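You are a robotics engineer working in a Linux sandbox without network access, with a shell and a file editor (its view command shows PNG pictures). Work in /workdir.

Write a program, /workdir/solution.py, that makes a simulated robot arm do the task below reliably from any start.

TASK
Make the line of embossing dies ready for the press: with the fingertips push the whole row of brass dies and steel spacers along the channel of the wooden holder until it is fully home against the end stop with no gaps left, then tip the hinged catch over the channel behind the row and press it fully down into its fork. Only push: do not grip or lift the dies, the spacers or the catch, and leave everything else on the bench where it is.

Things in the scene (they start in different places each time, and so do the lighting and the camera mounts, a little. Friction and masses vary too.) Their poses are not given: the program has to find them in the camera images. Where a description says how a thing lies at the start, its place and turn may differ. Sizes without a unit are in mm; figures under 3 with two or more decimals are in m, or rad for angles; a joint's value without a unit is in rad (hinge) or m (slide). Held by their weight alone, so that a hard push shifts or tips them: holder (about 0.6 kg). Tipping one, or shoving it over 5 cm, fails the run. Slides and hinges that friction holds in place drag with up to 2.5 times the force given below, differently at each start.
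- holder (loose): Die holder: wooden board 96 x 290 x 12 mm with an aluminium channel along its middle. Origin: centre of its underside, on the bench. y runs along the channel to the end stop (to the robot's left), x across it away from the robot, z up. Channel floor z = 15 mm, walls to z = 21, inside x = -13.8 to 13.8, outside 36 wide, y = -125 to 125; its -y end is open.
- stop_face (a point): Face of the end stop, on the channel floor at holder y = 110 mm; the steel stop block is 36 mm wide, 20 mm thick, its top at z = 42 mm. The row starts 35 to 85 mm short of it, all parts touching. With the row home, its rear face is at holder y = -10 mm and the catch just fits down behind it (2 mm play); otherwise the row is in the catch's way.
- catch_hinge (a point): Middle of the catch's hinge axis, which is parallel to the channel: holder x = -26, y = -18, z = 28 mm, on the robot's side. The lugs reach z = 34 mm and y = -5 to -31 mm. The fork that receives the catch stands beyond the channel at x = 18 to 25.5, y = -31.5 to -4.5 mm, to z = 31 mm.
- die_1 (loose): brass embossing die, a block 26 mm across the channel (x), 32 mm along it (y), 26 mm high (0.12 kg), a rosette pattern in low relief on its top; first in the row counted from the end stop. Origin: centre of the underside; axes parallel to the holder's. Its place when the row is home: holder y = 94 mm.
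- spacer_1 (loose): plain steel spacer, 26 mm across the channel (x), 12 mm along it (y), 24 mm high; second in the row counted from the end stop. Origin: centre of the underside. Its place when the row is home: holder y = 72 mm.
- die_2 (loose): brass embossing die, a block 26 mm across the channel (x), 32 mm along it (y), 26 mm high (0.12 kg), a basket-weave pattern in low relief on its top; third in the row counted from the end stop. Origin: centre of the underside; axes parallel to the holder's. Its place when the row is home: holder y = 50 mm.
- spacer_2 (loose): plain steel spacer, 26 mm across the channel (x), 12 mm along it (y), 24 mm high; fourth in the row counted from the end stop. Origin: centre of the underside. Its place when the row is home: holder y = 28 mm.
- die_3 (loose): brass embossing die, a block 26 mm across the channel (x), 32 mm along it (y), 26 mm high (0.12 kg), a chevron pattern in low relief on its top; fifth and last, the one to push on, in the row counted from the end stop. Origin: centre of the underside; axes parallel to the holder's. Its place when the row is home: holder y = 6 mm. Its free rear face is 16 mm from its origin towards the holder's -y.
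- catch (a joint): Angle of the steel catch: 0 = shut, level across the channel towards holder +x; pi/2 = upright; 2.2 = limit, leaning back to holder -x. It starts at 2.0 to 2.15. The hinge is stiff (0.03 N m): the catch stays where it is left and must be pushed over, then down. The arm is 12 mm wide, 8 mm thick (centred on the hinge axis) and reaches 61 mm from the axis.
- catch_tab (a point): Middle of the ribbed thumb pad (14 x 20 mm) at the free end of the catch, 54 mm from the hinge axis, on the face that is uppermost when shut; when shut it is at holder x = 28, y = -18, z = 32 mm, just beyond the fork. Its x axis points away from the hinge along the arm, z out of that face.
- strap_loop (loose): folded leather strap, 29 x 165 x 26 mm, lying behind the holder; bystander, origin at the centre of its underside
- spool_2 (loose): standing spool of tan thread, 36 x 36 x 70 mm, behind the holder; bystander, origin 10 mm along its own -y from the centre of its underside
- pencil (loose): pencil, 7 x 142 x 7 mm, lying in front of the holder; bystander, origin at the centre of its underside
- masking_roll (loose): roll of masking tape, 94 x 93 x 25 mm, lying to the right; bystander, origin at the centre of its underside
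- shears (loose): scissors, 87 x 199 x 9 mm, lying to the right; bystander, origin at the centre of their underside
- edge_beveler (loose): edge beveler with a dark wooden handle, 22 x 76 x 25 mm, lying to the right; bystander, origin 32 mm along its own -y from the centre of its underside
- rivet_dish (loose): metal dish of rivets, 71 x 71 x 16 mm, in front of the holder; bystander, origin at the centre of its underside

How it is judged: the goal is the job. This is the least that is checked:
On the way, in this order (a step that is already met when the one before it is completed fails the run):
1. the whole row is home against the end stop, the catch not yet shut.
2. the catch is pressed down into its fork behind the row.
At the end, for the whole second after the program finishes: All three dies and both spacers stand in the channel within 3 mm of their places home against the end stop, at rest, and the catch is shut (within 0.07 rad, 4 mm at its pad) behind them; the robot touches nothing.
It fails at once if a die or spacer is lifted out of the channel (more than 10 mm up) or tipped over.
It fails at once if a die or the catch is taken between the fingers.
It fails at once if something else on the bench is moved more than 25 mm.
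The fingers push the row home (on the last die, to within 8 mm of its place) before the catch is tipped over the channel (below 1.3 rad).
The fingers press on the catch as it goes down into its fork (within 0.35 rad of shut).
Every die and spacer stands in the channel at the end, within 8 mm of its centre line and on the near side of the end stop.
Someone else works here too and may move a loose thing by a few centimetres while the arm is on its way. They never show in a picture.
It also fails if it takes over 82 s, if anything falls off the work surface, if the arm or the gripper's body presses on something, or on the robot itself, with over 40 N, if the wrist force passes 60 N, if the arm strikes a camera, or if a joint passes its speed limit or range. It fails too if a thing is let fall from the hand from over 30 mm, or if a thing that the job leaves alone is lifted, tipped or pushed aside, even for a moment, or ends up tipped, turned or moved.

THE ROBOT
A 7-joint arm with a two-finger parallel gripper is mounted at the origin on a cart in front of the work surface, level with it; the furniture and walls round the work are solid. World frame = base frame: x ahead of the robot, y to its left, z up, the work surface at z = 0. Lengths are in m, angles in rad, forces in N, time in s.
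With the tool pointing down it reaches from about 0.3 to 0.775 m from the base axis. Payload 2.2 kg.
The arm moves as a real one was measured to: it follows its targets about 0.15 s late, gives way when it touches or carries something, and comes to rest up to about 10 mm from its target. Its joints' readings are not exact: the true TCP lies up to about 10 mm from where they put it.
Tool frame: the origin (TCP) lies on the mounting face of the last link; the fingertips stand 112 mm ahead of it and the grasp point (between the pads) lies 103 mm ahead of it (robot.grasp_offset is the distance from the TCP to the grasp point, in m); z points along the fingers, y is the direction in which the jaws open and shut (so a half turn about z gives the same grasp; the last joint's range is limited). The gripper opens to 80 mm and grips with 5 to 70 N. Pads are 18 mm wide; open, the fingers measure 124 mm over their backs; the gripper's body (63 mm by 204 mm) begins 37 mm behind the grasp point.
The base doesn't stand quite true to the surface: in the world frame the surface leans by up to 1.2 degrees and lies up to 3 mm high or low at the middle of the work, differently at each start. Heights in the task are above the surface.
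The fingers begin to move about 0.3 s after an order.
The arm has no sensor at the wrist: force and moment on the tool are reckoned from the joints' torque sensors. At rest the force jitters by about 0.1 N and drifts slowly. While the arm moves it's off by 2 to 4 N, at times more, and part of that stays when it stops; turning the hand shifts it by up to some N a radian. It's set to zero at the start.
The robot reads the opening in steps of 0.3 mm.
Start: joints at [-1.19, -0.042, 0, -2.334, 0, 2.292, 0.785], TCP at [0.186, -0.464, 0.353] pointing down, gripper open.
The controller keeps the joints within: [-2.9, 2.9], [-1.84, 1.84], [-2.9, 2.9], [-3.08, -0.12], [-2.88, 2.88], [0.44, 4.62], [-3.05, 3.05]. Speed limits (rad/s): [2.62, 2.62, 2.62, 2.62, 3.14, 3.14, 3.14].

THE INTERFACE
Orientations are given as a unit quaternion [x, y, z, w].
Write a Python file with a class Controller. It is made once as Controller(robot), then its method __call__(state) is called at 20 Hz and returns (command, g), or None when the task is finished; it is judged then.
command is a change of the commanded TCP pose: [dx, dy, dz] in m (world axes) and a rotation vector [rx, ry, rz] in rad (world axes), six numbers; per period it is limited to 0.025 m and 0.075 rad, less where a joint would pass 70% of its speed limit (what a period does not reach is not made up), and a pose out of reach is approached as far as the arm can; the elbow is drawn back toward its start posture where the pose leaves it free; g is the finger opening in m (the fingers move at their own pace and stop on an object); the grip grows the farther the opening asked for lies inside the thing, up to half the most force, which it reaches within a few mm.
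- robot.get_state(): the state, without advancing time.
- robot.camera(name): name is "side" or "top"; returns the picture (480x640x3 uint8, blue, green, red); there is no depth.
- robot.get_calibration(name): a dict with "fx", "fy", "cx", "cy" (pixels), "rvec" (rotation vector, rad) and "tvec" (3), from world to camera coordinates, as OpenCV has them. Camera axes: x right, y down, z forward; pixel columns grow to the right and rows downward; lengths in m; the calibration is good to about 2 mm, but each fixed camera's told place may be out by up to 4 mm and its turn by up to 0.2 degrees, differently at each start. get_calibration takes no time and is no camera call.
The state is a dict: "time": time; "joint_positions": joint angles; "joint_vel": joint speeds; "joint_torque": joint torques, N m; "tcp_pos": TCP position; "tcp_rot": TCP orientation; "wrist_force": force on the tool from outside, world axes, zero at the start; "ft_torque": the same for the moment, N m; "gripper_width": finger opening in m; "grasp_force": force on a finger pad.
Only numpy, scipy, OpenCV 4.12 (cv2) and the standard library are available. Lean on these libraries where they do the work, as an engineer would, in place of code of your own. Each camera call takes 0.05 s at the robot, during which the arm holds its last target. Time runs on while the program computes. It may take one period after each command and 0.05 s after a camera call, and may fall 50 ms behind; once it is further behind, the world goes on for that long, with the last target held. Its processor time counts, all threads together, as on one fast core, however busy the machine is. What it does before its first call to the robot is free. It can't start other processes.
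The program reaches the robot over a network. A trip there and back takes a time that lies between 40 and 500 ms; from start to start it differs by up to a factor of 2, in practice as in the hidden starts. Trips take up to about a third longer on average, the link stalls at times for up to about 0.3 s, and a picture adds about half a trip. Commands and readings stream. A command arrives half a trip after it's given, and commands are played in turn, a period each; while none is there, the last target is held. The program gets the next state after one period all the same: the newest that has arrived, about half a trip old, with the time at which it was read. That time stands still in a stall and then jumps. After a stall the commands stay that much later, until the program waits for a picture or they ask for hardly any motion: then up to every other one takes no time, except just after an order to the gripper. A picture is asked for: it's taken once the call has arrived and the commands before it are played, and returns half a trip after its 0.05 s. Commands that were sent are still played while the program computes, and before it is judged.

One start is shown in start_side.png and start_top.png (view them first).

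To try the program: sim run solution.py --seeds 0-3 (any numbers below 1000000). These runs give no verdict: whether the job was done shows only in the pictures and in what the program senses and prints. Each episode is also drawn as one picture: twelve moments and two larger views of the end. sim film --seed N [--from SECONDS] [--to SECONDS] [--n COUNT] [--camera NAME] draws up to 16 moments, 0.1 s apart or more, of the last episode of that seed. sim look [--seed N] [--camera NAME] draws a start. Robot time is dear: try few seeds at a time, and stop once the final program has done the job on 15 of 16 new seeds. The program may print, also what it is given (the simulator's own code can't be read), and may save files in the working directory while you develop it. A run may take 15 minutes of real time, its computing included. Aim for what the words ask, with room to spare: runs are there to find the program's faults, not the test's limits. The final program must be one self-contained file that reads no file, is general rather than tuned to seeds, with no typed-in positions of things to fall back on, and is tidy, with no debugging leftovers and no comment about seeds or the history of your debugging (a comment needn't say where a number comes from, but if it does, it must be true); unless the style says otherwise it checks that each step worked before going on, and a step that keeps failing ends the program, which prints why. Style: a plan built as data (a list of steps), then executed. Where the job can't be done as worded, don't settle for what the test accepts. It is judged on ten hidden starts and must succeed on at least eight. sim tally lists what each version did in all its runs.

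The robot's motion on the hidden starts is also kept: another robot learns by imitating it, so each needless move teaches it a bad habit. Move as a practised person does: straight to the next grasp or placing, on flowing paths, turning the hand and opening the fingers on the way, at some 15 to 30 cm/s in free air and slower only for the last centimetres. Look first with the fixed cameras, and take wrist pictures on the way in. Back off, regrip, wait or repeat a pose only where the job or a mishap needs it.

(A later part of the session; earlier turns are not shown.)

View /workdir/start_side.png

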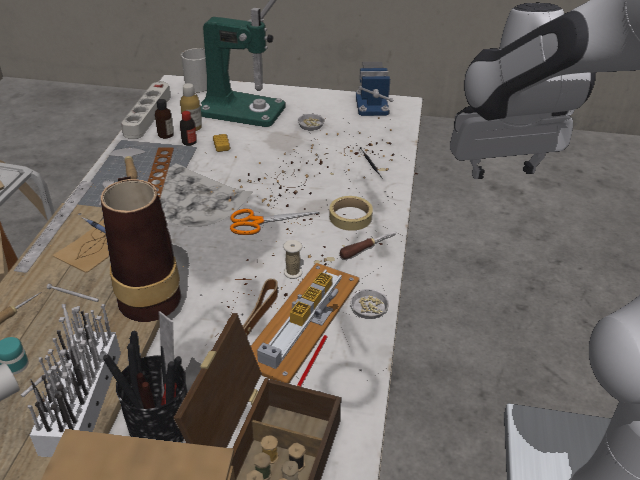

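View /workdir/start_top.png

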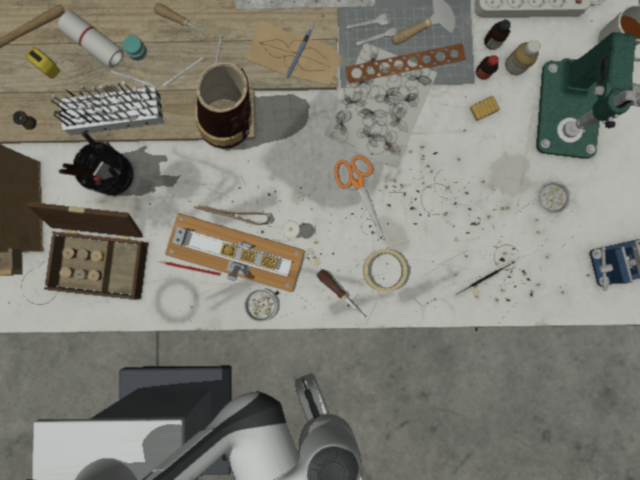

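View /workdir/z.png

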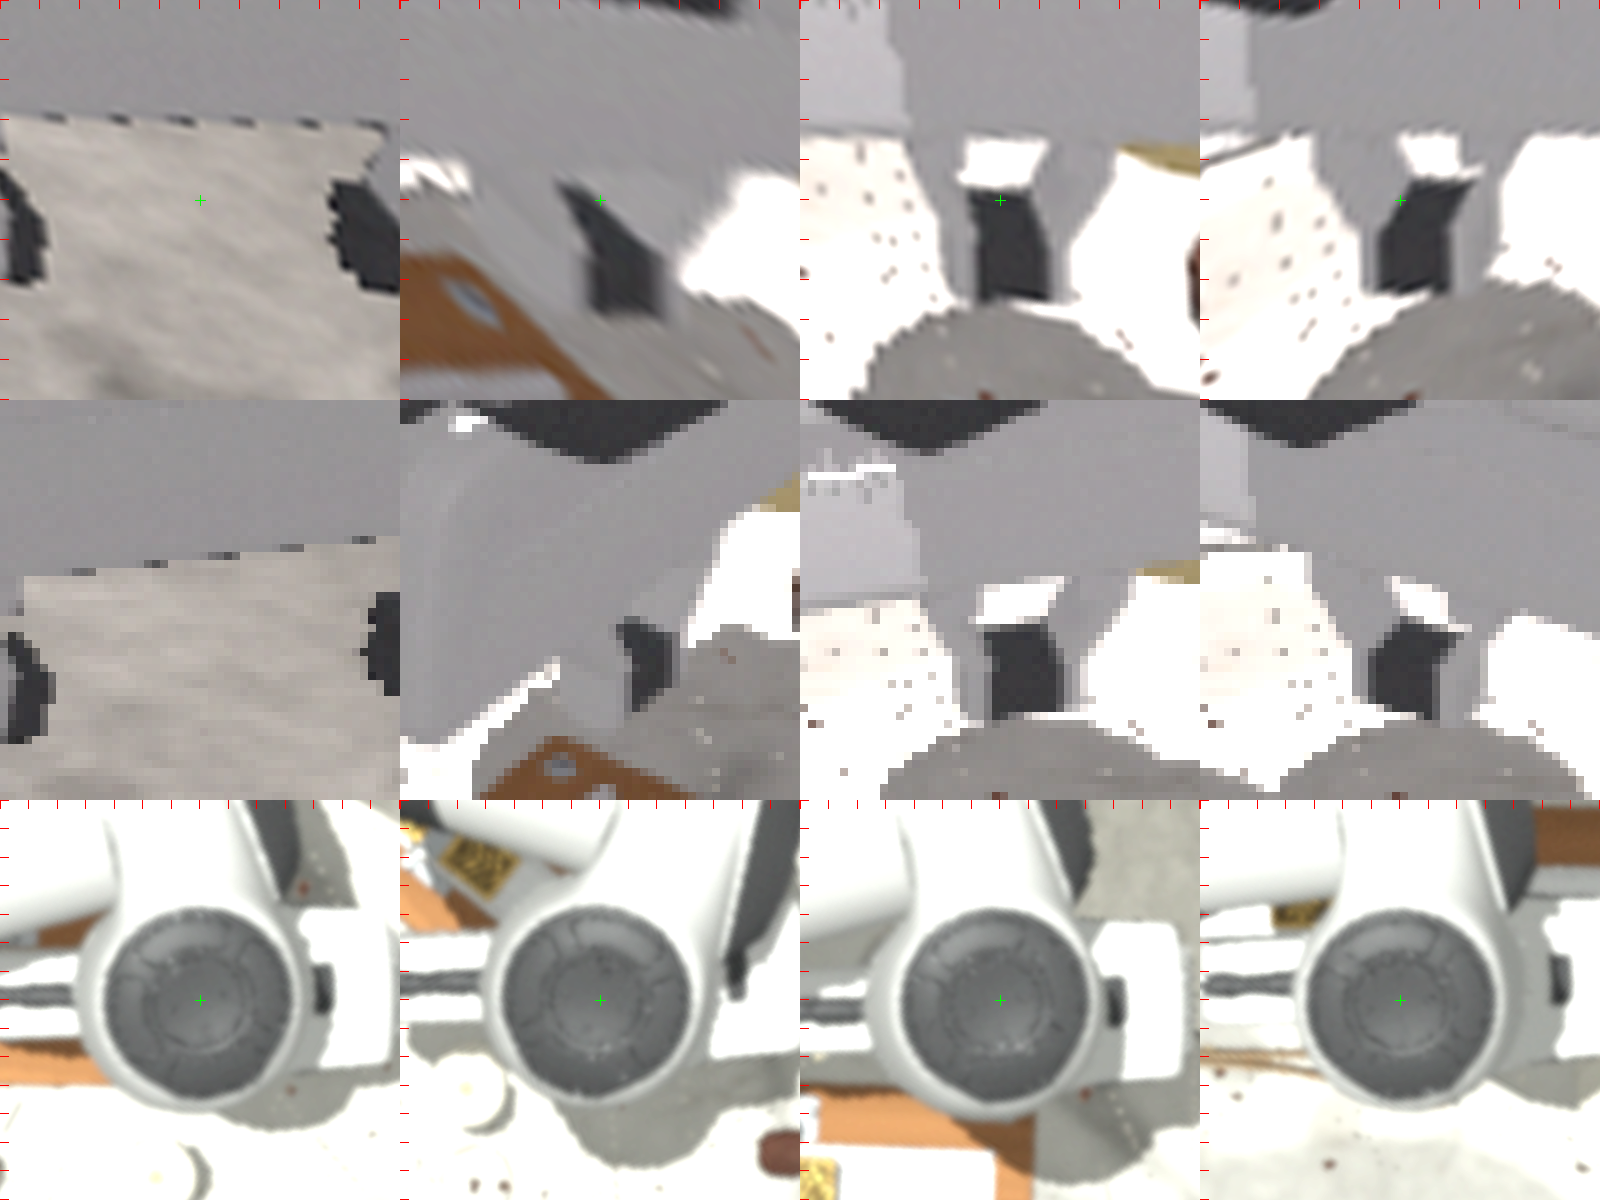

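```bash
cd /workdir; cat > head.py <<'E'
"""Push the row of embossing dies home, then shut the catch behind it.

The cameras and the arm's readings are each several millimetres out, so the hand is
measured against the holder in the same pictures before it goes down to the work.
Geometry and paths are given in the holder's frame, in metres.
"""
import cv2
import numpy as np
from scipy.ndimage import map_coordinates
from scipy.optimize import least_squares
from scipy.spatial.transform import Rotation

MM = 1e-3
PERIOD = 0.05
CAMERAS = ("top", "side")

# Holder
BOARD_LOW, BOARD_HIGH = np.array([-48, -145, 0]) * MM, np.array([48, 145, 12]) * MM
FLOOR_Z, SPACER_TOP, DIE_TOP = 15 * MM, 39 * MM, 41 * MM
DIES_HOME_Y, DIE_HALF = np.array([94, 50, 6]) * MM, 16 * MM
ROW_REAR_Y = -10 * MM
HINGE = np.array([-26, -18, 28]) * MM
TAB = np.array([28, -18, 32]) * MM

# Hand, in the tool frame
TIP = np.array([0, 0, 112]) * MM
PAD_HALF = 8.7 * MM
PAD_CENTRE = np.array([0, 0, 103.4]) * MM
CAP_CENTRE, CAP_RADIUS = np.array([0, 0, -187]) * MM, 33 * MM


class StepFailed(Exception):
    pass


# ---------------------------------------------------------------- perception

class Camera:
    def __init__(self, calibration):
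        self.rotation = Rotation.from_rotvec(calibration["rvec"]).as_matrix()
        self.translation = np.ravel(calibration["tvec"])
        self.focal = np.array([calibration["fx"], calibration["fy"]])
        self.centre = np.array([calibration["cx"], calibration["cy"]])
        self.place = -self.rotation.T @ self.translation
        self.shift = np.zeros(2)  # pixels; makes both cameras agree on the holder

    def project(self, points):
        q = points @ self.rotation.T + self.translation
        return q[..., :2] / q[..., 2:] * self.focal + self.centre + self.shift


class Picture:
    """A camera image with the colour measures that tell wood and brass from grey."""

    def __init__(self, bgr):
        self.bgr = bgr
        blue, green, red = cv2.split(cv2.GaussianBlur(bgr.astype(np.float32), (0, 0), 0.6))
        self.warmth = red - blue
        self.chroma = self.warmth / (red + green + blue + 1)
        self.value = bgr.max(axis=2).astype(np.float32)


def sample(image, pixels):
    return map_coordinates(image, [pixels[..., 1], pixels[..., 0]], order=1, mode="nearest")


class Frame:
    """Pose of the holder: x, y, z, yaw and its two leans."""

    def __init__(self, pose):
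        self.pose = np.array(pose, float)
        self.yaw = self.pose[3]
        self.rotation = Rotation.from_euler("ZYX", self.pose[3:]).as_matrix()

    def to_world(self, points):
        return np.asarray(points) @ self.rotation.T + self.pose[:3]

    def from_world(self, points):
        return (points - self.pose[:3]) @ self.rotation


def search_board(camera, picture, xs, ys, yaws):
    """Rough x, y and yaw of the board, by matching its outline to the wood colour."""
    cell, half = 3 * MM, 55
    xs, ys = (np.arange(low - half * cell, high + half * cell, cell) for low, high in (xs, ys))
    gx, gy = np.meshgrid(xs, ys, indexing="ij")
    plane = np.stack([gx, gy, np.full_like(gx, BOARD_HIGH[2])], axis=-1)
    wood = cv2.inRange(cv2.cvtColor(picture.bgr, cv2.COLOR_BGR2HSV), (6, 80, 45), (20, 210, 255))
    wood = cv2.remap(wood.astype(np.float32) / 255, camera.project(plane).astype(np.float32),
                     None, cv2.INTER_LINEAR)
    a, b = np.mgrid[-half:half + 1, -half:half + 1] * cell

    def within(x, y, half_x, half_y):
        return (abs(x) < half_x) & (abs(y) < half_y)

    matches = []
    for yaw in yaws:
        x, y = a * np.cos(yaw) + b * np.sin(yaw), b * np.cos(yaw) - a * np.sin(yaw)
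        template = np.select([within(x, y, 18 * MM, 125 * MM), within(x, y, *BOARD_HIGH[:2]),
                              within(x, y, *(BOARD_HIGH[:2] + 12 * MM))], [-0.3, 1, -1])
        score = cv2.matchTemplate(wood, template.astype(np.float32), cv2.TM_CCORR)
        _, best, _, (j, i) = cv2.minMaxLoc(score)
        matches.append((best / np.sum(template > 0), xs[i + half], ys[j + half], yaw))
    score, x, y, yaw = max(matches)
    if score < 0.25:
        raise StepFailed("the holder is not to be seen")
    return x, y, yaw


def board_outline(eye):
    """Points on the board's silhouette as seen from `eye`, and their edges' directions."""
    points, directions = [], []
    for along, across in ((1, 0), (0, 1)):
        for limit in (BOARD_LOW[across], BOARD_HIGH[across]):
            run = np.arange(BOARD_LOW[along] + 6 * MM, BOARD_HIGH[along] - 5 * MM, 4 * MM)
            edge = np.zeros((len(run), 3))
            edge[:, along], edge[:, across] = run, limit
            edge[:, 2] = 0 if (eye[across] - limit) * limit > 0 else BOARD_HIGH[2]
            points.append(edge)
            directions.append(np.tile(np.eye(3)[along], (len(run), 1)))
    return np.vstack(points), np.vstack(directions)


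def board_edges(camera, picture, frame, reach):
    """Where wood gives way to bench within `reach` pixels of the expected outline."""
    points, directions = board_outline(frame.from_world(camera.place))
    pixels = camera.project(frame.to_world(points))
    tangents = camera.project(frame.to_world(points + directions * MM)) - pixels
    normals = tangents[:, ::-1] * [1, -1] / np.linalg.norm(tangents, axis=1, keepdims=True)
    normals *= np.sign(np.sum(normals * (pixels - pixels.mean(axis=0)), axis=1, keepdims=True))
    offsets = np.arange(-reach, reach + 0.01, 0.2)

    def profile(image, extra):
        return sample(image, pixels[:, None] + normals[:, None] * (offsets + extra)[:, None])

    step = profile(picture.warmth, -0.8) - profile(picture.warmth, 0.8)
    step *= (profile(picture.chroma, -2) > 0.18) & (profile(picture.chroma, 2) < 0.14)
    best = step.argmax(axis=1)
    found = (step.max(axis=1) > 12) & (best > 0) & (best < len(offsets) - 1)
    return points[found], (pixels + normals * offsets[best, None])[found], normals[found]


def fit_holder(cameras, pictures, frame, calibrate):
    """Fit the board's outline in both pictures.

    With `calibrate` the board's height and lean and the cameras' shifts are fitted too;
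    otherwise the board only slides and turns on the surface found before.
    """
    spread = np.array([np.inf, np.inf, 3 * MM, np.inf, 0.012, 0.012, 2, 2, 2, 2])
    start = frame

    def apply(v):
        if not calibrate:
            return Frame(np.r_[start.to_world([v[0], v[1], 0]), start.yaw + v[2], start.pose[4:]])
        for name, shift in zip(CAMERAS, v[6:].reshape(2, 2)):
            cameras[name].shift = shift.copy()
        return Frame(v[:6])

    def misfit(v, edges):
        trial = apply(v)
        return np.concatenate([
            np.sum((cameras[name].project(trial.to_world(points)) - pixels) * normals, axis=1)
            for name, (points, pixels, normals) in edges.items()])

    def residuals(v, edges):
        error = misfit(v, edges)
        return np.r_[error / np.sqrt(1 + (error / 0.7) ** 2), v / spread if calibrate else v]

    v = np.r_[frame.pose, np.zeros(4)] if calibrate else np.zeros(3)
    for reach in (7, 4, 2):
        edges = {name: board_edges(cameras[name], pictures[name], frame, reach) for name in CAMERAS}
        if sum(len(points) for points, _, _ in edges.values()) < 60:
            raise StepFailed("too little of the holder's outline is to be seen")
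        v = least_squares(residuals, v, args=(edges,), x_scale="jac", ftol=1e-3, max_nfev=15).x
        frame = apply(v)
    if np.sum(abs(misfit(v, edges)) < 0.8) < 60:
        raise StepFailed("the holder's outline does not fit the pictures")
    return frame


def row_edge_scores(camera, picture, frame, gaps):
    """For each trial gap, how strongly brass ends where the dies' six faces should be."""
    eye = frame.from_world(camera.place)
    across = np.linspace(-8, 8, 7) * MM
    scores = []
    for index, centre in enumerate(DIES_HOME_Y):
        for side in (1, -1):
            y = centre + side * DIE_HALF
            z = DIE_TOP
            if (eye[1] - y) * side > 0:
                z = FLOOR_Z if (index, side) in ((0, 1), (2, -1)) else SPACER_TOP
            points = np.stack(np.broadcast_arrays(across, y - gaps[:, None], z), axis=-1)
            inner, outer = (np.clip(sample(picture.chroma, camera.project(frame.to_world(
                points + [0, side * lean * MM, 0]))), 0, 0.4) for lean in (-2, 2))
            scores.append(np.mean(inner - outer, axis=1))
    return np.array(scores)


def measure_gap(cameras, pictures, frame, low, high):
    """Distance of the row from the end stop, looked for between `low` and `high`."""
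    gaps = np.arange(low, high, 0.2 * MM)
    score = sum(row_edge_scores(cameras[name], pictures[name], frame, gaps).sum(axis=0)
                for name in CAMERAS)
    if score.max() < 0.4:
        raise StepFailed("the dies are not to be seen")
    return gaps[score.argmax()]


def match_dark_shape(picture, polygons, reach):
    """Pixel offset at which a dark shape, expected at `polygons`, lies in the picture."""
    zoom, rim = 4, 3
    corners = np.vstack(polygons)
    origin = np.floor(corners.min(axis=0)) - rim
    width, height = (np.ceil(corners.max(axis=0)) + rim - origin).astype(int) * zoom
    shape = np.zeros((height, width), np.uint8)
    for polygon in polygons:
        cv2.fillConvexPoly(shape, np.round((polygon - origin) * zoom * 16).astype(np.int32), 1, shift=4)
    near = cv2.dilate(shape, cv2.getStructuringElement(cv2.MORPH_ELLIPSE, (4 * zoom + 1,) * 2))
    ring = near - shape
    margin = reach * zoom
    rows, columns = np.mgrid[-margin:height + margin, -margin:width + margin] / zoom
    window = cv2.remap(picture.value, (np.stack([columns, rows], axis=-1) + origin).astype(np.float32),
                       None, cv2.INTER_LINEAR, borderMode=cv2.BORDER_REPLICATE)
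    inside = cv2.matchTemplate(window, shape.astype(np.float32) / shape.sum(), cv2.TM_CCORR)
    dark = inside.min()
    window = np.clip(window / dark - 1.2, 0, 0.7) / 0.7
    template = ring / ring.sum() - shape / shape.sum()
    _, contrast, _, place = cv2.minMaxLoc(
        cv2.matchTemplate(window.astype(np.float32), template.astype(np.float32), cv2.TM_CCORR))
    return (np.array(place) - margin) / zoom, contrast


def measure_hand(cameras, pictures, state):
    """Where the fingertips are, less where the readings put them.

    The top camera sees the dark cap on the wrist, which lies on the tool's axis;
    the side camera sees the black pads of the shut fingers.
    """
    rotation = Rotation.from_quat(state["tcp_rot"])

    def world(points):
        return state["tcp_pos"] + rotation.apply(points)

    turn = np.linspace(0, 2 * np.pi, 40, endpoint=False)
    cap = CAP_CENTRE + CAP_RADIUS * np.stack([np.cos(turn), np.sin(turn), 0 * turn], axis=1)
    facing = np.sign(rotation.inv().apply(cameras["side"].place - state["tcp_pos"])[0])
    square = np.array([(-1, -1), (1, -1), (1, 1), (-1, 1)])
    pad_side = PAD_CENTRE + PAD_HALF * np.insert(square, 0, facing, axis=1)
    pad_top = PAD_CENTRE + PAD_HALF * np.insert(square, 2, -1, axis=1)
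    marks = (("top", CAP_CENTRE, [cap], 2 * MM), ("side", PAD_CENTRE, [pad_side, pad_top], 0.7 * MM))

    sightings = []
    for name, centre, faces, accuracy in marks:
        camera = cameras[name]
        shift, contrast = match_dark_shape(pictures[name], [camera.project(world(f)) for f in faces], 14)
        if contrast < 0.5:
            raise StepFailed(f"the hand is not to be seen in the {name} picture")
        point = world(centre)
        pixel_size = np.linalg.norm(point - camera.place) / camera.focal[0]
        sightings.append((camera, point, camera.project(point) + shift, pixel_size / accuracy))

    def residuals(offset):
        return np.concatenate([(camera.project(point + offset) - pixel) * weight
                               for camera, point, pixel, weight in sightings] + [offset / (8 * MM)])

    return least_squares(residuals, np.zeros(3), x_scale=MM).x
E
cat > t1.py <<'E'
from head import *
import head,pickle,time
np.set_printoptions(suppress=True,precision=2,linewidth=150)
om=head.match_dark_shape
def m(*a):
    r=om(*a); print('   match',r); return r
head.match_dark_shape=m
d=pickle.load(open('d/p0.pkl','rb'))
cams={n:Camera(d['cal'][n]) for n in CAMERAS}
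for k,s in enumerate(d['shots']):
    t=time.process_time()
    P={n:Picture(s[n]) for n in CAMERAS}
    if k==0:
        x,y,a=search_board(cams['top'],P['top'],(.35,.75),(-.6,0),np.radians(np.arange(-60,61,3)))
        F=fit_holder(cams,P,Frame([x,y,0,a,0,0]),True); print([c.shift for c in cams.values()])
    else:
        print(np.array(search_board(cams['top'],P['top'],(x-.06,x+.06),(y-.06,y+.06),a+np.radians(np.arange(-21,22,3))))*1e3)
        F=fit_holder(cams,P,F,False)
    g=np.arange(0,.095,.0002)
    print(k,F.pose*1e3,measure_gap(cams,P,F,0,.095)*1e3, time.process_time()-t)
    g=np.arange(.025,.05,.0002)
    for n in CAMERAS:
        S=row_edge_scores(cams[n],P[n],F,g); print('  ',n,g[S.argmax(1)]*1e3,S.max(1))
    if k:
        try: print('  hand',measure_hand(cams,P,s['st'])*1e3)
        except StepFailed as e: print(e)
E
python3 t1.py
```

```text
[array([-1.17, -0.76]), array([ 0.96, -1.25])]
0 [ 513.49 -397.24   -4.67 -495.95    4.18   -8.88] 37.6 0.10862297599999993
   top [40.8 39.4 41.  39.8 41.6 41.2] [0.11 0.13 0.13 0.13 0.13 0.13]
   side [38.2 35.4 36.6 35.  36.4 34.6] [0.21 0.19 0.23 0.19 0.22 0.09]
[ 518.   -393.   -471.24]
1 [ 512.36 -396.82   -4.66 -509.2     4.18   -8.88] 36.6 0.06298422200000009
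   top [40.6 39.2 40.8 26.2 42.8 25. ] [0.11 0.13 0.12 0.06 0.   0.  ]
   side [38.2 35.2 36.4 35.  35.8 35. ] [0.21 0.19 0.23 0.19 0.2  0.1 ]
Traceback (most recent call last):
  File "/workdir/t1.py", line 25, in <module>
    try: print('  hand',measure_hand(cams,P,s['st'])*1e3)
                        ~~~~~~~~~~~~^^^^^^^^^^^^^^^^
  File "/workdir/head.py", line 255, in measure_hand
    shift, contrast = match_dark_shape(pictures[name], [camera.project(world(f)) for f in faces], 14)
                      ~~~~~~~~~~~~~~~~^^^^^^^^^^^^^^^^^^^^^^^^^^^^^^^^^^^^^^^^^^^^^^^^^^^^^^^^^^^^^^^
  File "/workdir/t1.py", line 6, in m
    r=om(*a); print('   match',r); return r
  File "/workdir/head.py", line 224, in match_dark_shape
    inside = cv2.matchTemplate(window, shape.astype(np.float32) / shape.sum(), cv2.TM_CCORR)
cv2.error: OpenCV(4.12.0) /io/opencv/modules/imgproc/src/templmatch.cpp:1168: error: (-215:Assertion failed) (depth == CV_8U || depth == CV_32F) && type == _templ.type() && _img.dims() <= 2 in function 'matchTemplate'
```

```bash
cd /workdir; sed -i 's|shape.astype(np.float32) / shape.sum(), cv2|(shape / shape.sum()).astype(np.float32), cv2|' head.py
cat > viz.py <<'E'
import cv2,numpy as np
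def box(lo,hi):
    import itertools
    C=np.array(list(itertools.product(*zip(lo,hi))))*1e-3
    return [(C[i],C[j]) for i in range(8) for j in range(i) if bin(i^j).count('1')==1]
def overlay(cam,im,F,gap,edges=None,Z=5,r=85,catch=None):
    o=np.round(cam.project(F.to_world([0,0,.02]))-r).astype(int)
    z=cv2.resize(cv2.getRectSubPix(im,(2*r+1,2*r+1),tuple((o+r).astype(float))),None,fx=Z,fy=Z,interpolation=cv2.INTER_CUBIC)
    f=lambda p:tuple(np.round((p-o+.5)*Z-.5).astype(int))
    L=box((-48,-145,0),(48,145,12))+box((-18,110,15),(18,130,42))
    for y in (94,50,6): L+=box((-13,y-16-gap*1e3,41),(13,y+16-gap*1e3,41))
    if catch: L+=box((-26,-24,32),(35,-12,32))
    for a,b in L: cv2.line(z,f(cam.project(F.to_world(a))),f(cam.project(F.to_world(b))),(255,0,0),1)
    if edges is not None:
        for p in edges[1]: cv2.circle(z,f(p),1,(0,255,0),-1)
    return z
E
cat >> t1.py <<'E'
    from viz import overlay
    if k==0: O=[]
    if k<2: O.append(np.hstack([overlay(cams[n],s[n],F,.038,board_edges(cams[n],P[n],F,3)) for n in CAMERAS]))
cv2.imwrite('z.png',np.vstack(O))
E
python3 t1.py
```

View /workdir/z.png

```text
[array([-1.17, -0.76]), array([ 0.96, -1.25])]
0 [ 513.49 -397.24   -4.67 -495.95    4.18   -8.88] 37.6 0.11199548899999989
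   top [40.8 39.4 41.  39.8 41.6 41.2] [0.11 0.13 0.13 0.13 0.13 0.13]
   side [38.2 35.4 36.6 35.  36.4 34.6] [0.21 0.19 0.23 0.19 0.22 0.09]
[ 518.   -393.   -471.24]
1 [ 512.36 -396.82   -4.66 -509.2     4.18   -8.88] 36.6 0.06510310399999986
   top [40.6 39.2 40.8 26.2 42.8 25. ] [0.11 0.13 0.12 0.06 0.   0.  ]
   side [38.2 35.2 36.4 35.  35.8 35. ] [0.21 0.19 0.23 0.19 0.2  0.1 ]
   match (array([1.25, 0.  ]), 0.7237999439239502)
   match (array([1.25, 8.5 ]), 0.2951011061668396)
the hand is not to be seen in the side picture
[ 518.   -393.   -471.24]
2 [ 512.37 -396.85   -4.66 -509.26    4.18   -8.88] 36.4 0.05853473899999995
   top [40.6 39.2 40.8 32.8 44.8 26.8] [0.11 0.13 0.1  0.06 0.   0.  ]
   side [38.  35.2 36.4 35.2 35.6 34.8] [0.21 0.19 0.23 0.2  0.2  0.09]
   match (array([0.75, 0.  ]), 0.7365566492080688)
   match (array([1. , 8.5]), 0.26532450318336487)
the hand is not to be seen in the side picture
[ 518.   -393.   -471.24]
3 [ 512.27 -396.77   -4.66 -509.66    4.18   -8.88] 36.6 0.06017095099999992
   top [40.4 31.  49.8 41.  41.2 39.8] [0.11 0.03 0.   0.03 0.08 0.13]
   side [38.2 35.2 36.4 35.  35.6 35.2] [0.21 0.19 0.23 0.19 0.2  0.08]
   match (array([ 1.  , -0.25]), 0.740637481212616)
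   match (array([0.5 , 8.25]), 0.7041202187538147)
  hand [ -0.91  -1.67 -20.81]
[ 518.   -393.   -471.24]
4 [ 512.37 -396.85   -4.66 -509.07    4.18   -8.88] 36.4 0.05783141599999997
   top [40.  25.  28.  40.8 41.2 39.8] [0.09 0.02 0.   0.01 0.07 0.13]
   side [38.  35.2 36.6 35.  35.6 34.8] [0.21 0.19 0.23 0.19 0.2  0.08]
   match (array([1., 0.]), 0.7421312928199768)
   match (array([0.5, 8.5]), 0.6580514907836914)
  hand [ -0.96  -1.62 -21.35]
[ 515.   -399.   -471.24]
5 [ 513.11 -397.2    -4.66 -501.01    4.18   -8.88] 37.2 0.06427168599999988
   top [40.8 39.2 41.  39.6 41.4 41.2] [0.11 0.13 0.13 0.13 0.12 0.13]
   side [38.2 35.2 36.4 34.8 36.4 34.8] [0.21 0.19 0.23 0.19 0.23 0.1 ]
   match (array([ 0.75, -0.5 ]), 0.701744019985199)
   match (array([1.  , 8.25]), 0.2489534169435501)
the hand is not to be seen in the side picture
[ 515.   -396.   -471.24]
6 [ 513.07 -397.08   -4.66 -498.61    4.18   -8.88] 37.2 0.05910519000000014
   top [40.8 39.2 41.  39.8 41.4 41.2] [0.11 0.12 0.13 0.13 0.12 0.12]
   side [38.2 35.4 36.6 35.  36.  43. ] [0.21 0.19 0.23 0.19 0.2  0.  ]
   match (array([ 1.75, -0.5 ]), 0.6781048774719238)
   match (array([14.  , 13.25]), 0.28995072841644287)
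the hand is not to be seen in the side picture
Traceback (most recent call last):
  File "/workdir/t1.py", line 17, in <module>
    print(np.array(search_board(cams['top'],P['top'],(x-.06,x+.06),(y-.06,y+.06),a+np.radians(np.arange(-21,22,3))))*1e3)
                   ~~~~~~~~~~~~^^^^^^^^^^^^^^^^^^^^^^^^^^^^^^^^^^^^^^^^^^^^^^^^^^^^^^^^^^^^^^^^^^^^^^^^^^^^^^^^^^^^
  File "/workdir/head.py", line 106, in search_board
    raise StepFailed("the holder is not to be seen")
head.StepFailed: the holder is not to be seen
```

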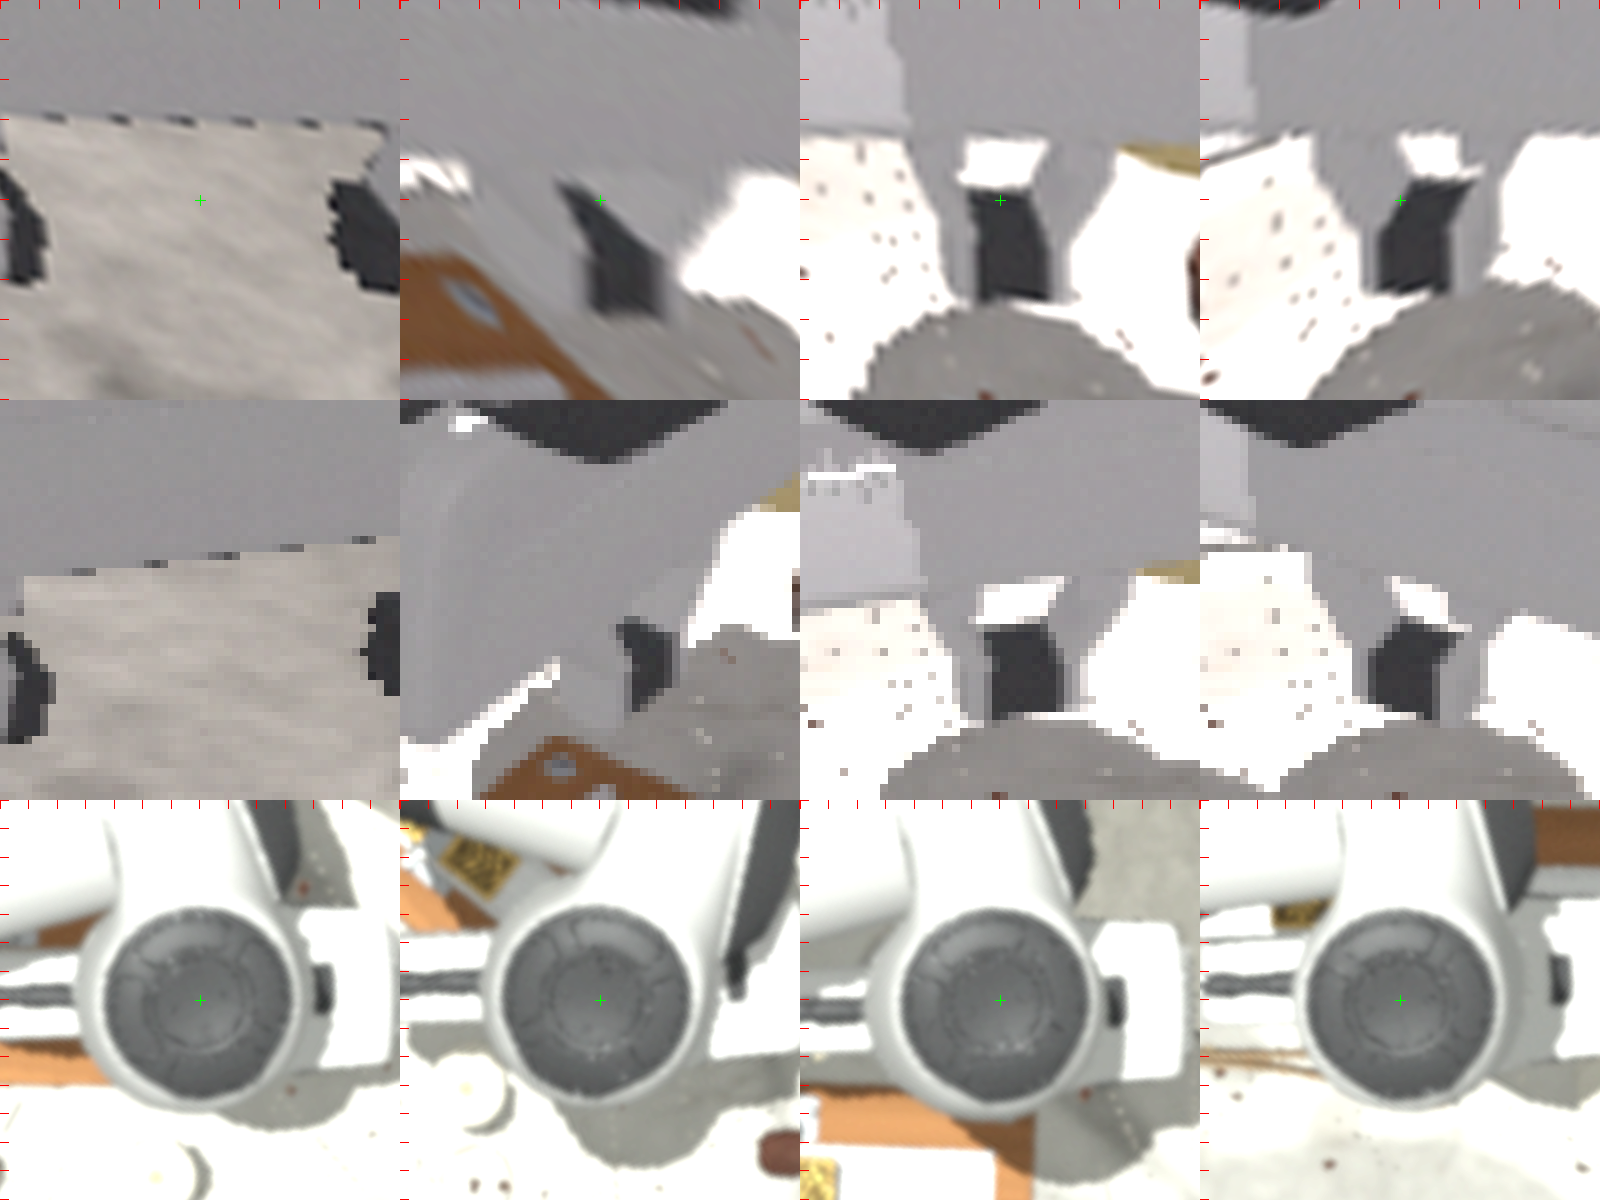

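```bash
cd /workdir; sed -i "s/enumerate(d\['shots'\])/enumerate(d['shots'][:2])/" t1.py; python3 t1.py >/dev/null
```

View /workdir/z.png

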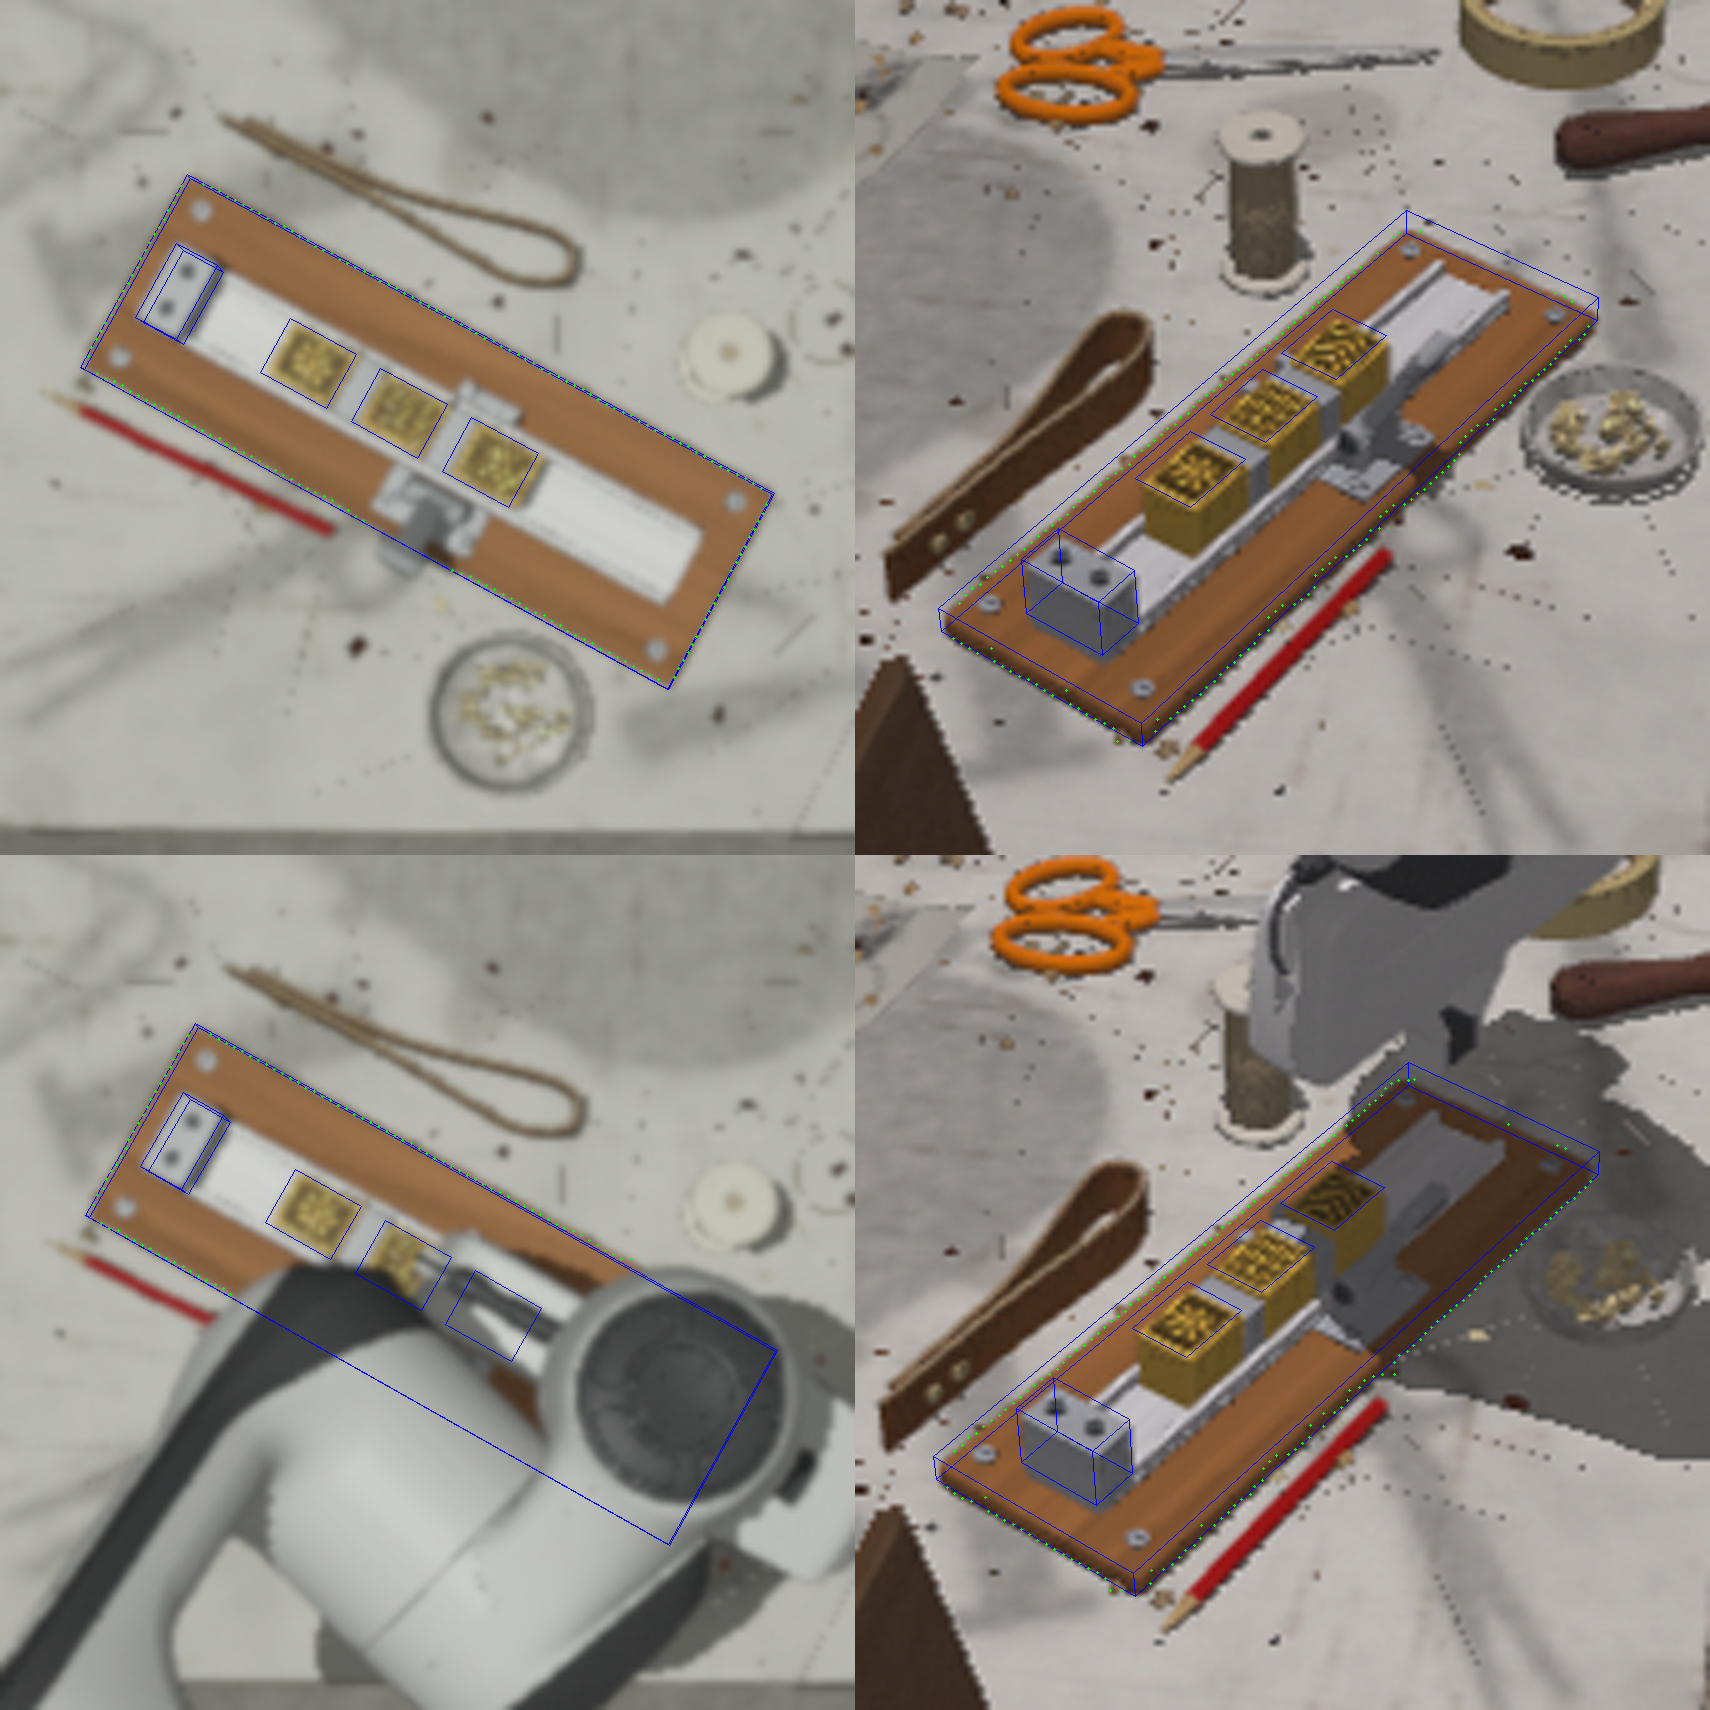

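```bash
cd /workdir; python3 - <<'E'
s=open('head.py').read()
s=s.replace('''    def residuals(v, edges):
        error = misfit(v, edges)
        return np.r_[error / np.sqrt(1 + (error / 0.7) ** 2), v / spread if calibrate else v]
''','''    def residuals(v, edges):
        error = misfit(v, edges)
        return np.r_[error / (1 + (error / 0.5) ** 2) ** 0.25, v / spread if calibrate else v]
''').replace("for reach in (7, 4, 2):","for reach in (10, 5, 2):")
open('head.py','w').write(s)
E
python3 t1.py
```

View /workdir/z.png

```text
[array([-3.98, -0.28]), array([1.4 , 1.51])]
0 [ 514.83 -403.47   -8.42 -494.6    31.59   12.19] 39.400000000000006 0.10573625200000003
   top [39.6 38.2 39.8 38.8 40.4 41. ] [0.11 0.13 0.13 0.13 0.13 0.13]
   side [40.2 37.6 39.2 38.6 40.6 39.8] [0.2  0.2  0.23 0.2  0.22 0.12]
[ 518.   -402.   -471.24]
1 [ 514.67 -403.54   -8.42 -492.93   31.59   12.19] 39.199999999999996 0.06799821699999997
   top [39.4 38.  39.6 25.  41.2 25. ] [0.11 0.13 0.13 0.08 0.   0.  ]
   side [40.2 37.4 39.  38.8 39.8 40. ] [0.2  0.19 0.23 0.19 0.19 0.11]
   match (array([ 4. , -0.5]), 0.7245405316352844)
   match (array([0.75, 5.75]), 0.2968371510505676)
the hand is not to be seen in the side picture
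```

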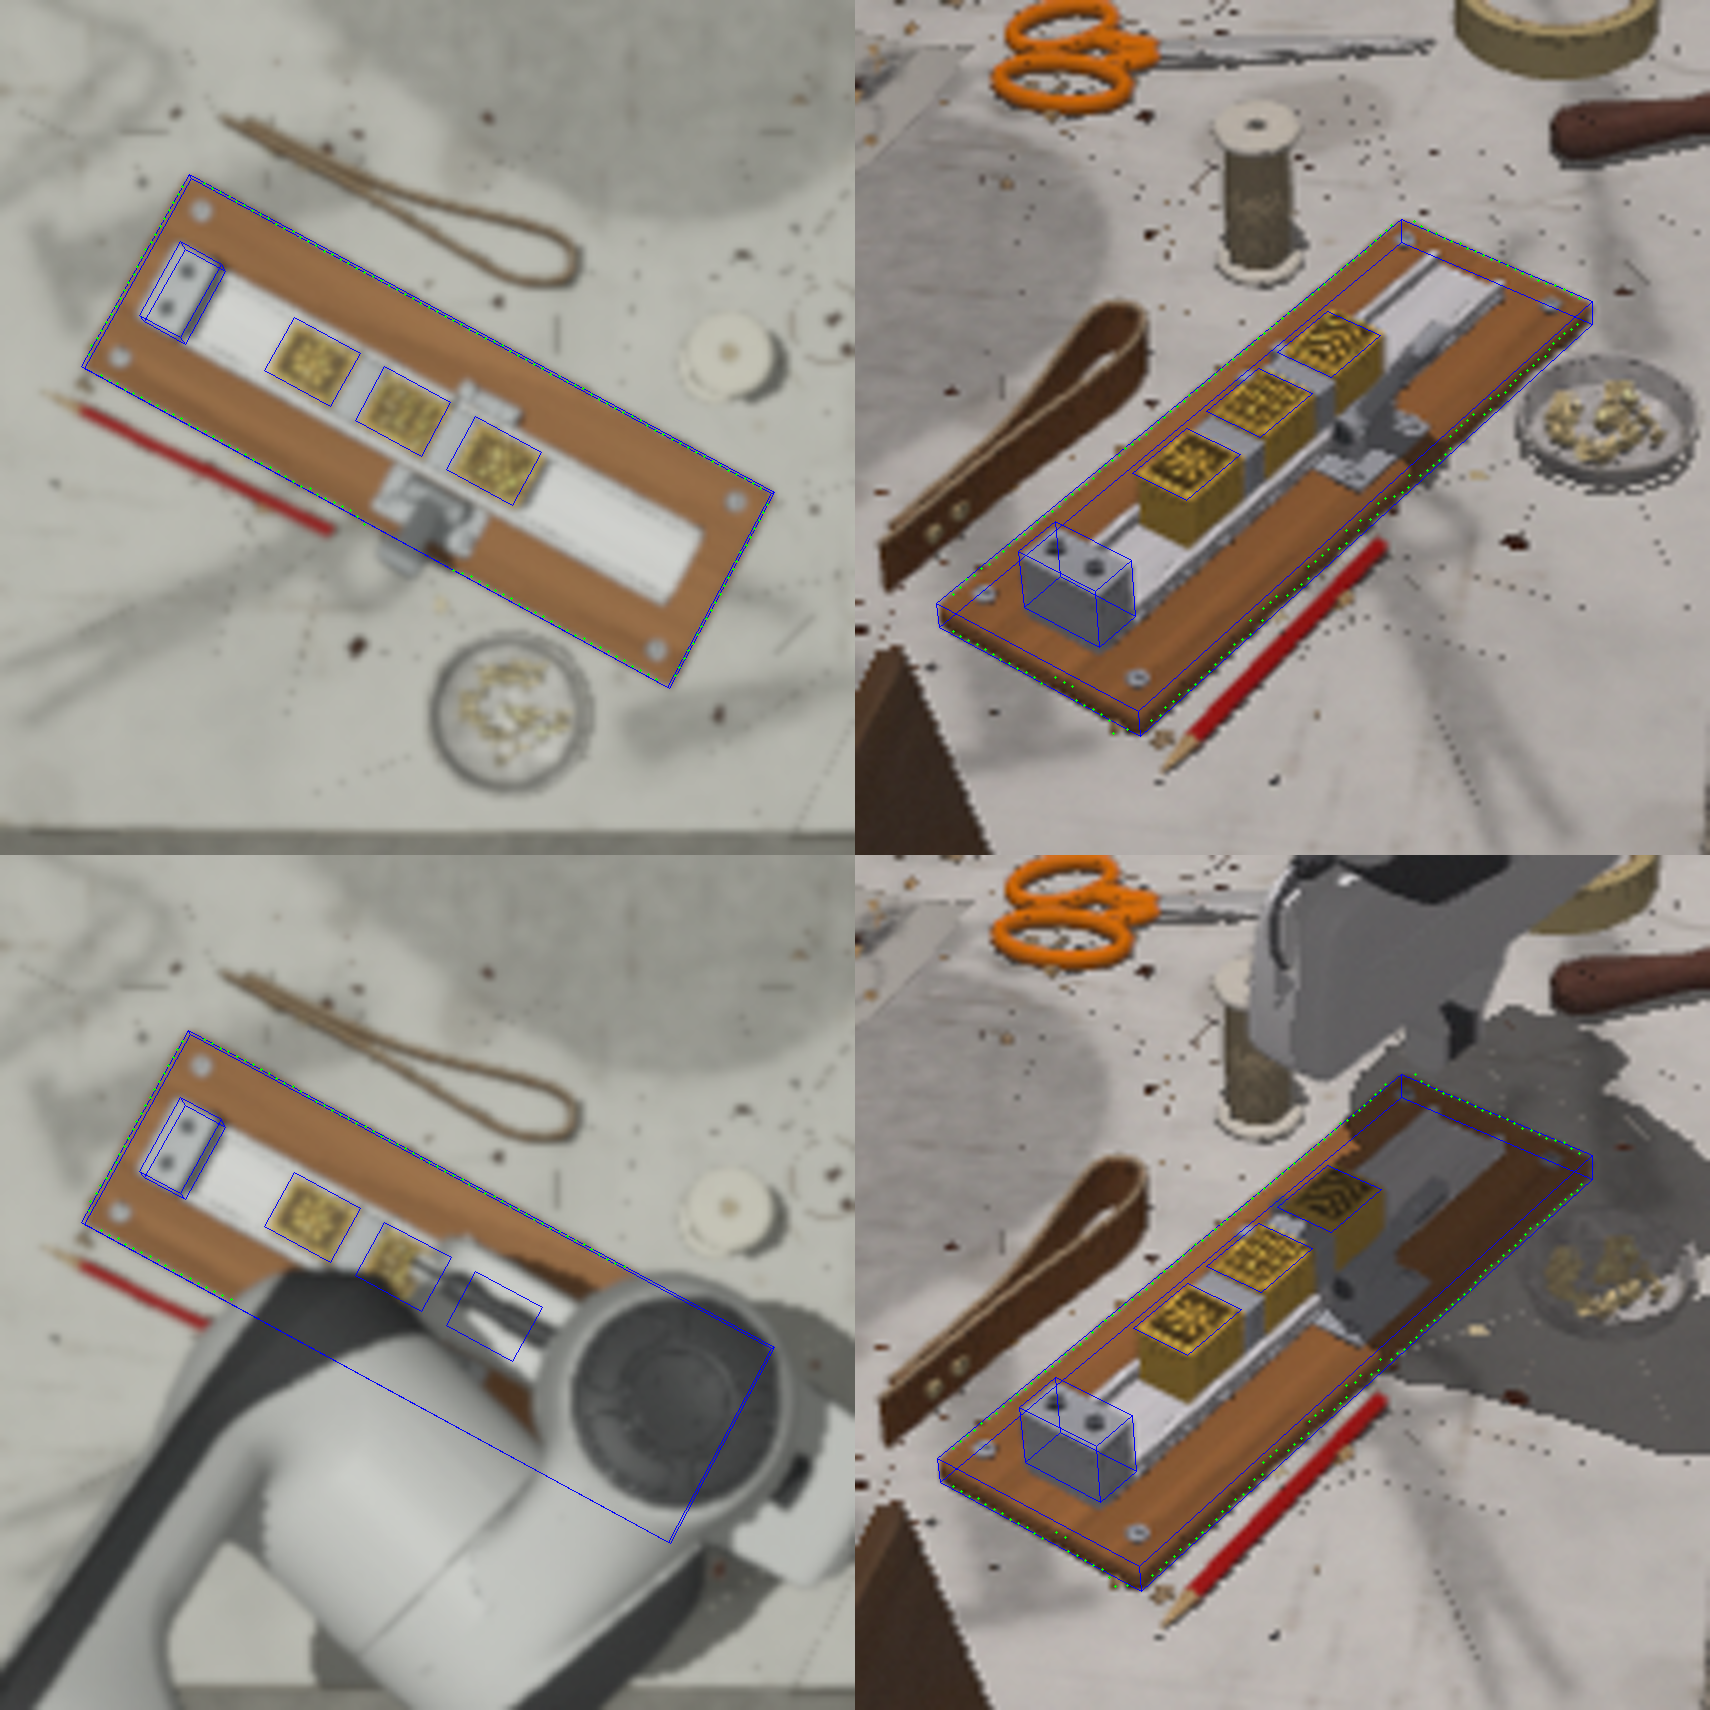

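```bash
cd /workdir; python3 - <<'E'
s=open('head.py').read()
s=s.replace('''            edge[:, along], edge[:, across] = run, limit
            edge[:, 2] = 0 if (eye[across] - limit) * limit > 0 else BOARD_HIGH[2]
''','''            side = np.sign(limit)
            view = np.array([eye[across] - limit, eye[2]])
            outward = side * np.array([view[1], -view[0]]) / np.linalg.norm(view)
            height = BOARD_HIGH[2] - BOARD_ROUNDING if outward[1] > 0 else BOARD_ROUNDING
            edge[:, along] = run
            edge[:, [across, 2]] = [limit - side * BOARD_ROUNDING, height] + BOARD_ROUNDING * outward
''').replace("FLOOR_Z, SPACER","BOARD_ROUNDING = 3 * MM\nFLOOR_Z, SPACER",1).replace("0.012, 2, 2, 2, 2]","0.012, 3, 3, 3, 3]")
s=s.replace('''    step = profile(picture.warmth, -0.8) - profile(picture.warmth, 0.8)
    step *= (profile(picture.chroma, -2) > 0.18) & (profile(picture.chroma, 2) < 0.14)
''','''    step = profile(picture.chroma, -0.8) - profile(picture.chroma, 0.8)
    step *= (profile(picture.chroma, -2) > 0.18) & (profile(picture.chroma, 2) < 0.14)
''').replace("step.max(axis=1) > 12","step.max(axis=1) > 0.08")
open('head.py','w').write(s)
E
cat > t2.py <<'E'
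from head import *
import head,pickle,time
np.set_printoptions(suppress=True,precision=2,linewidth=150)
for f in('g0','g1'):
  d=pickle.load(open(f'd/{f}.pkl','rb'))
  P={n:Picture(d[n]) for n in CAMERAS}
  for r in (0,2,3,4,5):
    head.BOARD_ROUNDING=r*1e-3
    cams={n:Camera(d[n+'_c']) for n in CAMERAS}
    x,y,a=search_board(cams['top'],P['top'],(.35,.75),(-.6,0),np.radians(np.arange(-60,61,3)))
    F=fit_holder(cams,P,Frame([x,y,0,a,0,0]),True); g0=measure_gap(cams,P,F,0,.095)
    print(f,r,F.pose*1e3,[c.shift for c in cams.values()],g0*1e3)
    g=g0+np.arange(-.006,.006,.0002)
    for n in CAMERAS:
        p,px,nr=board_edges(cams[n],P[n],F,2); e=np.sum((px-cams[n].project(F.to_world(p)))*nr,1)
        S=row_edge_scores(cams[n],P[n],F,g); print('  ',n,len(e),'%.2f %.2f'%(np.median(e),np.median(abs(e-np.median(e)))),g[S.argmax(1)]*1e3)
E
python3 t2.py
```

```text
g0 0 [ 517.56 -412.52   -9.9  -494.07   36.98    5.55] [array([-8.17,  0.97]), array([1.88, 4.13])] 39.800000000000004
   top 174 -0.40 0.20 [39.4 38.4 40.  39.  40.6 41. ]
   side 184 -0.30 0.10 [40.2 38.  39.6 39.  41.  40.4]
g0 2 [ 516.18 -407.32   -8.39 -494.21   25.41    4.2 ] [array([-5.74,  0.29]), array([1.65, 2.81])] 39.800000000000004
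   top 174 -0.40 0.20 [39.8 38.4 40.  39.  40.6 41. ]
   side 184 -0.20 0.20 [40.6 38.  39.6 38.8 40.8 40. ]
g0 3 [ 515.49 -404.11   -7.55 -494.78   19.18    3.99] [array([-4.26, -0.02]), array([1.54, 2.  ])] 39.800000000000004
   top 174 -0.40 0.20 [40.  38.6 40.2 39.2 40.8 41. ]
   side 184 -0.20 0.20 [40.8 38.2 39.8 39.  40.8 39.8]
g0 4 [ 515.   -401.09   -6.61 -495.13   12.89    3.63] [array([-2.87, -0.25]), array([1.56, 1.28])] 39.800000000000004
   top 174 -0.40 0.20 [40.2 38.8 40.2 39.4 41.  41.2]
   side 184 0.00 0.20 [41.  38.2 39.8 38.8 40.6 39.6]
g0 5 [ 514.43 -397.66   -5.82 -495.56    7.58    3.47] [array([-1.3 , -0.53]), array([1.55, 0.37])] 39.800000000000004
   top 174 -0.40 0.20 [40.4 39.  40.4 39.4 41.  41.2]
   side 184 0.00 0.20 [41.2 38.4 39.8 38.8 40.4 39.2]
g1 0 [ 532.12 -323.27  -11.48  -77.3    11.32   -2.47] [array([-9.64,  2.69]), array([0.7 , 1.01])] 64.2
   top 180 -0.40 0.20 [63.6 62.2 64.6 63.8 65.2 63.8]
   side 166 -0.40 0.20 [64.4 63.  64.8 63.8 66.  65. ]
g1 2 [ 531.87 -319.92  -10.26  -76.7    15.34   -6.24] [array([-8.13,  2.54]), array([0.8 , 0.21])] 64.4
   top 180 -0.40 0.20 [64.  62.8 65.  64.2 65.4 64. ]
   side 165 -0.20 0.20 [64.8 63.2 64.8 63.6 65.8 64.6]
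g1 3 [ 531.74 -317.75   -9.54  -76.94   15.89   -7.57] [array([-7.17,  2.46]), array([ 0.89, -0.34])] 64.60000000000001
   top 180 -0.40 0.20 [64.4 63.  65.2 64.4 65.8 64. ]
   side 166 -0.20 0.20 [65.  63.4 64.8 63.6 65.6 64.4]
g1 4 [ 531.64 -315.34   -8.64  -76.95   16.72   -8.93] [array([-6.06,  2.4 ]), array([ 1.02, -0.9 ])] 64.60000000000001
   top 180 -0.40 0.20 [64.6 63.2 65.4 64.6 65.8 64.2]
   side 165 -0.20 0.00 [65.2 63.4 64.8 63.6 65.4 64. ]
g1 5 [ 531.33 -313.06   -7.94  -76.87   16.06  -10.15] [array([-5.03,  2.22]), array([ 1.03, -1.54])] 64.60000000000001
   top 180 -0.40 0.20 [64.8 63.4 65.6 64.8 66.  64.2]
   side 163 -0.20 0.20 [65.4 63.4 64.8 63.4 65.  63.6]
```

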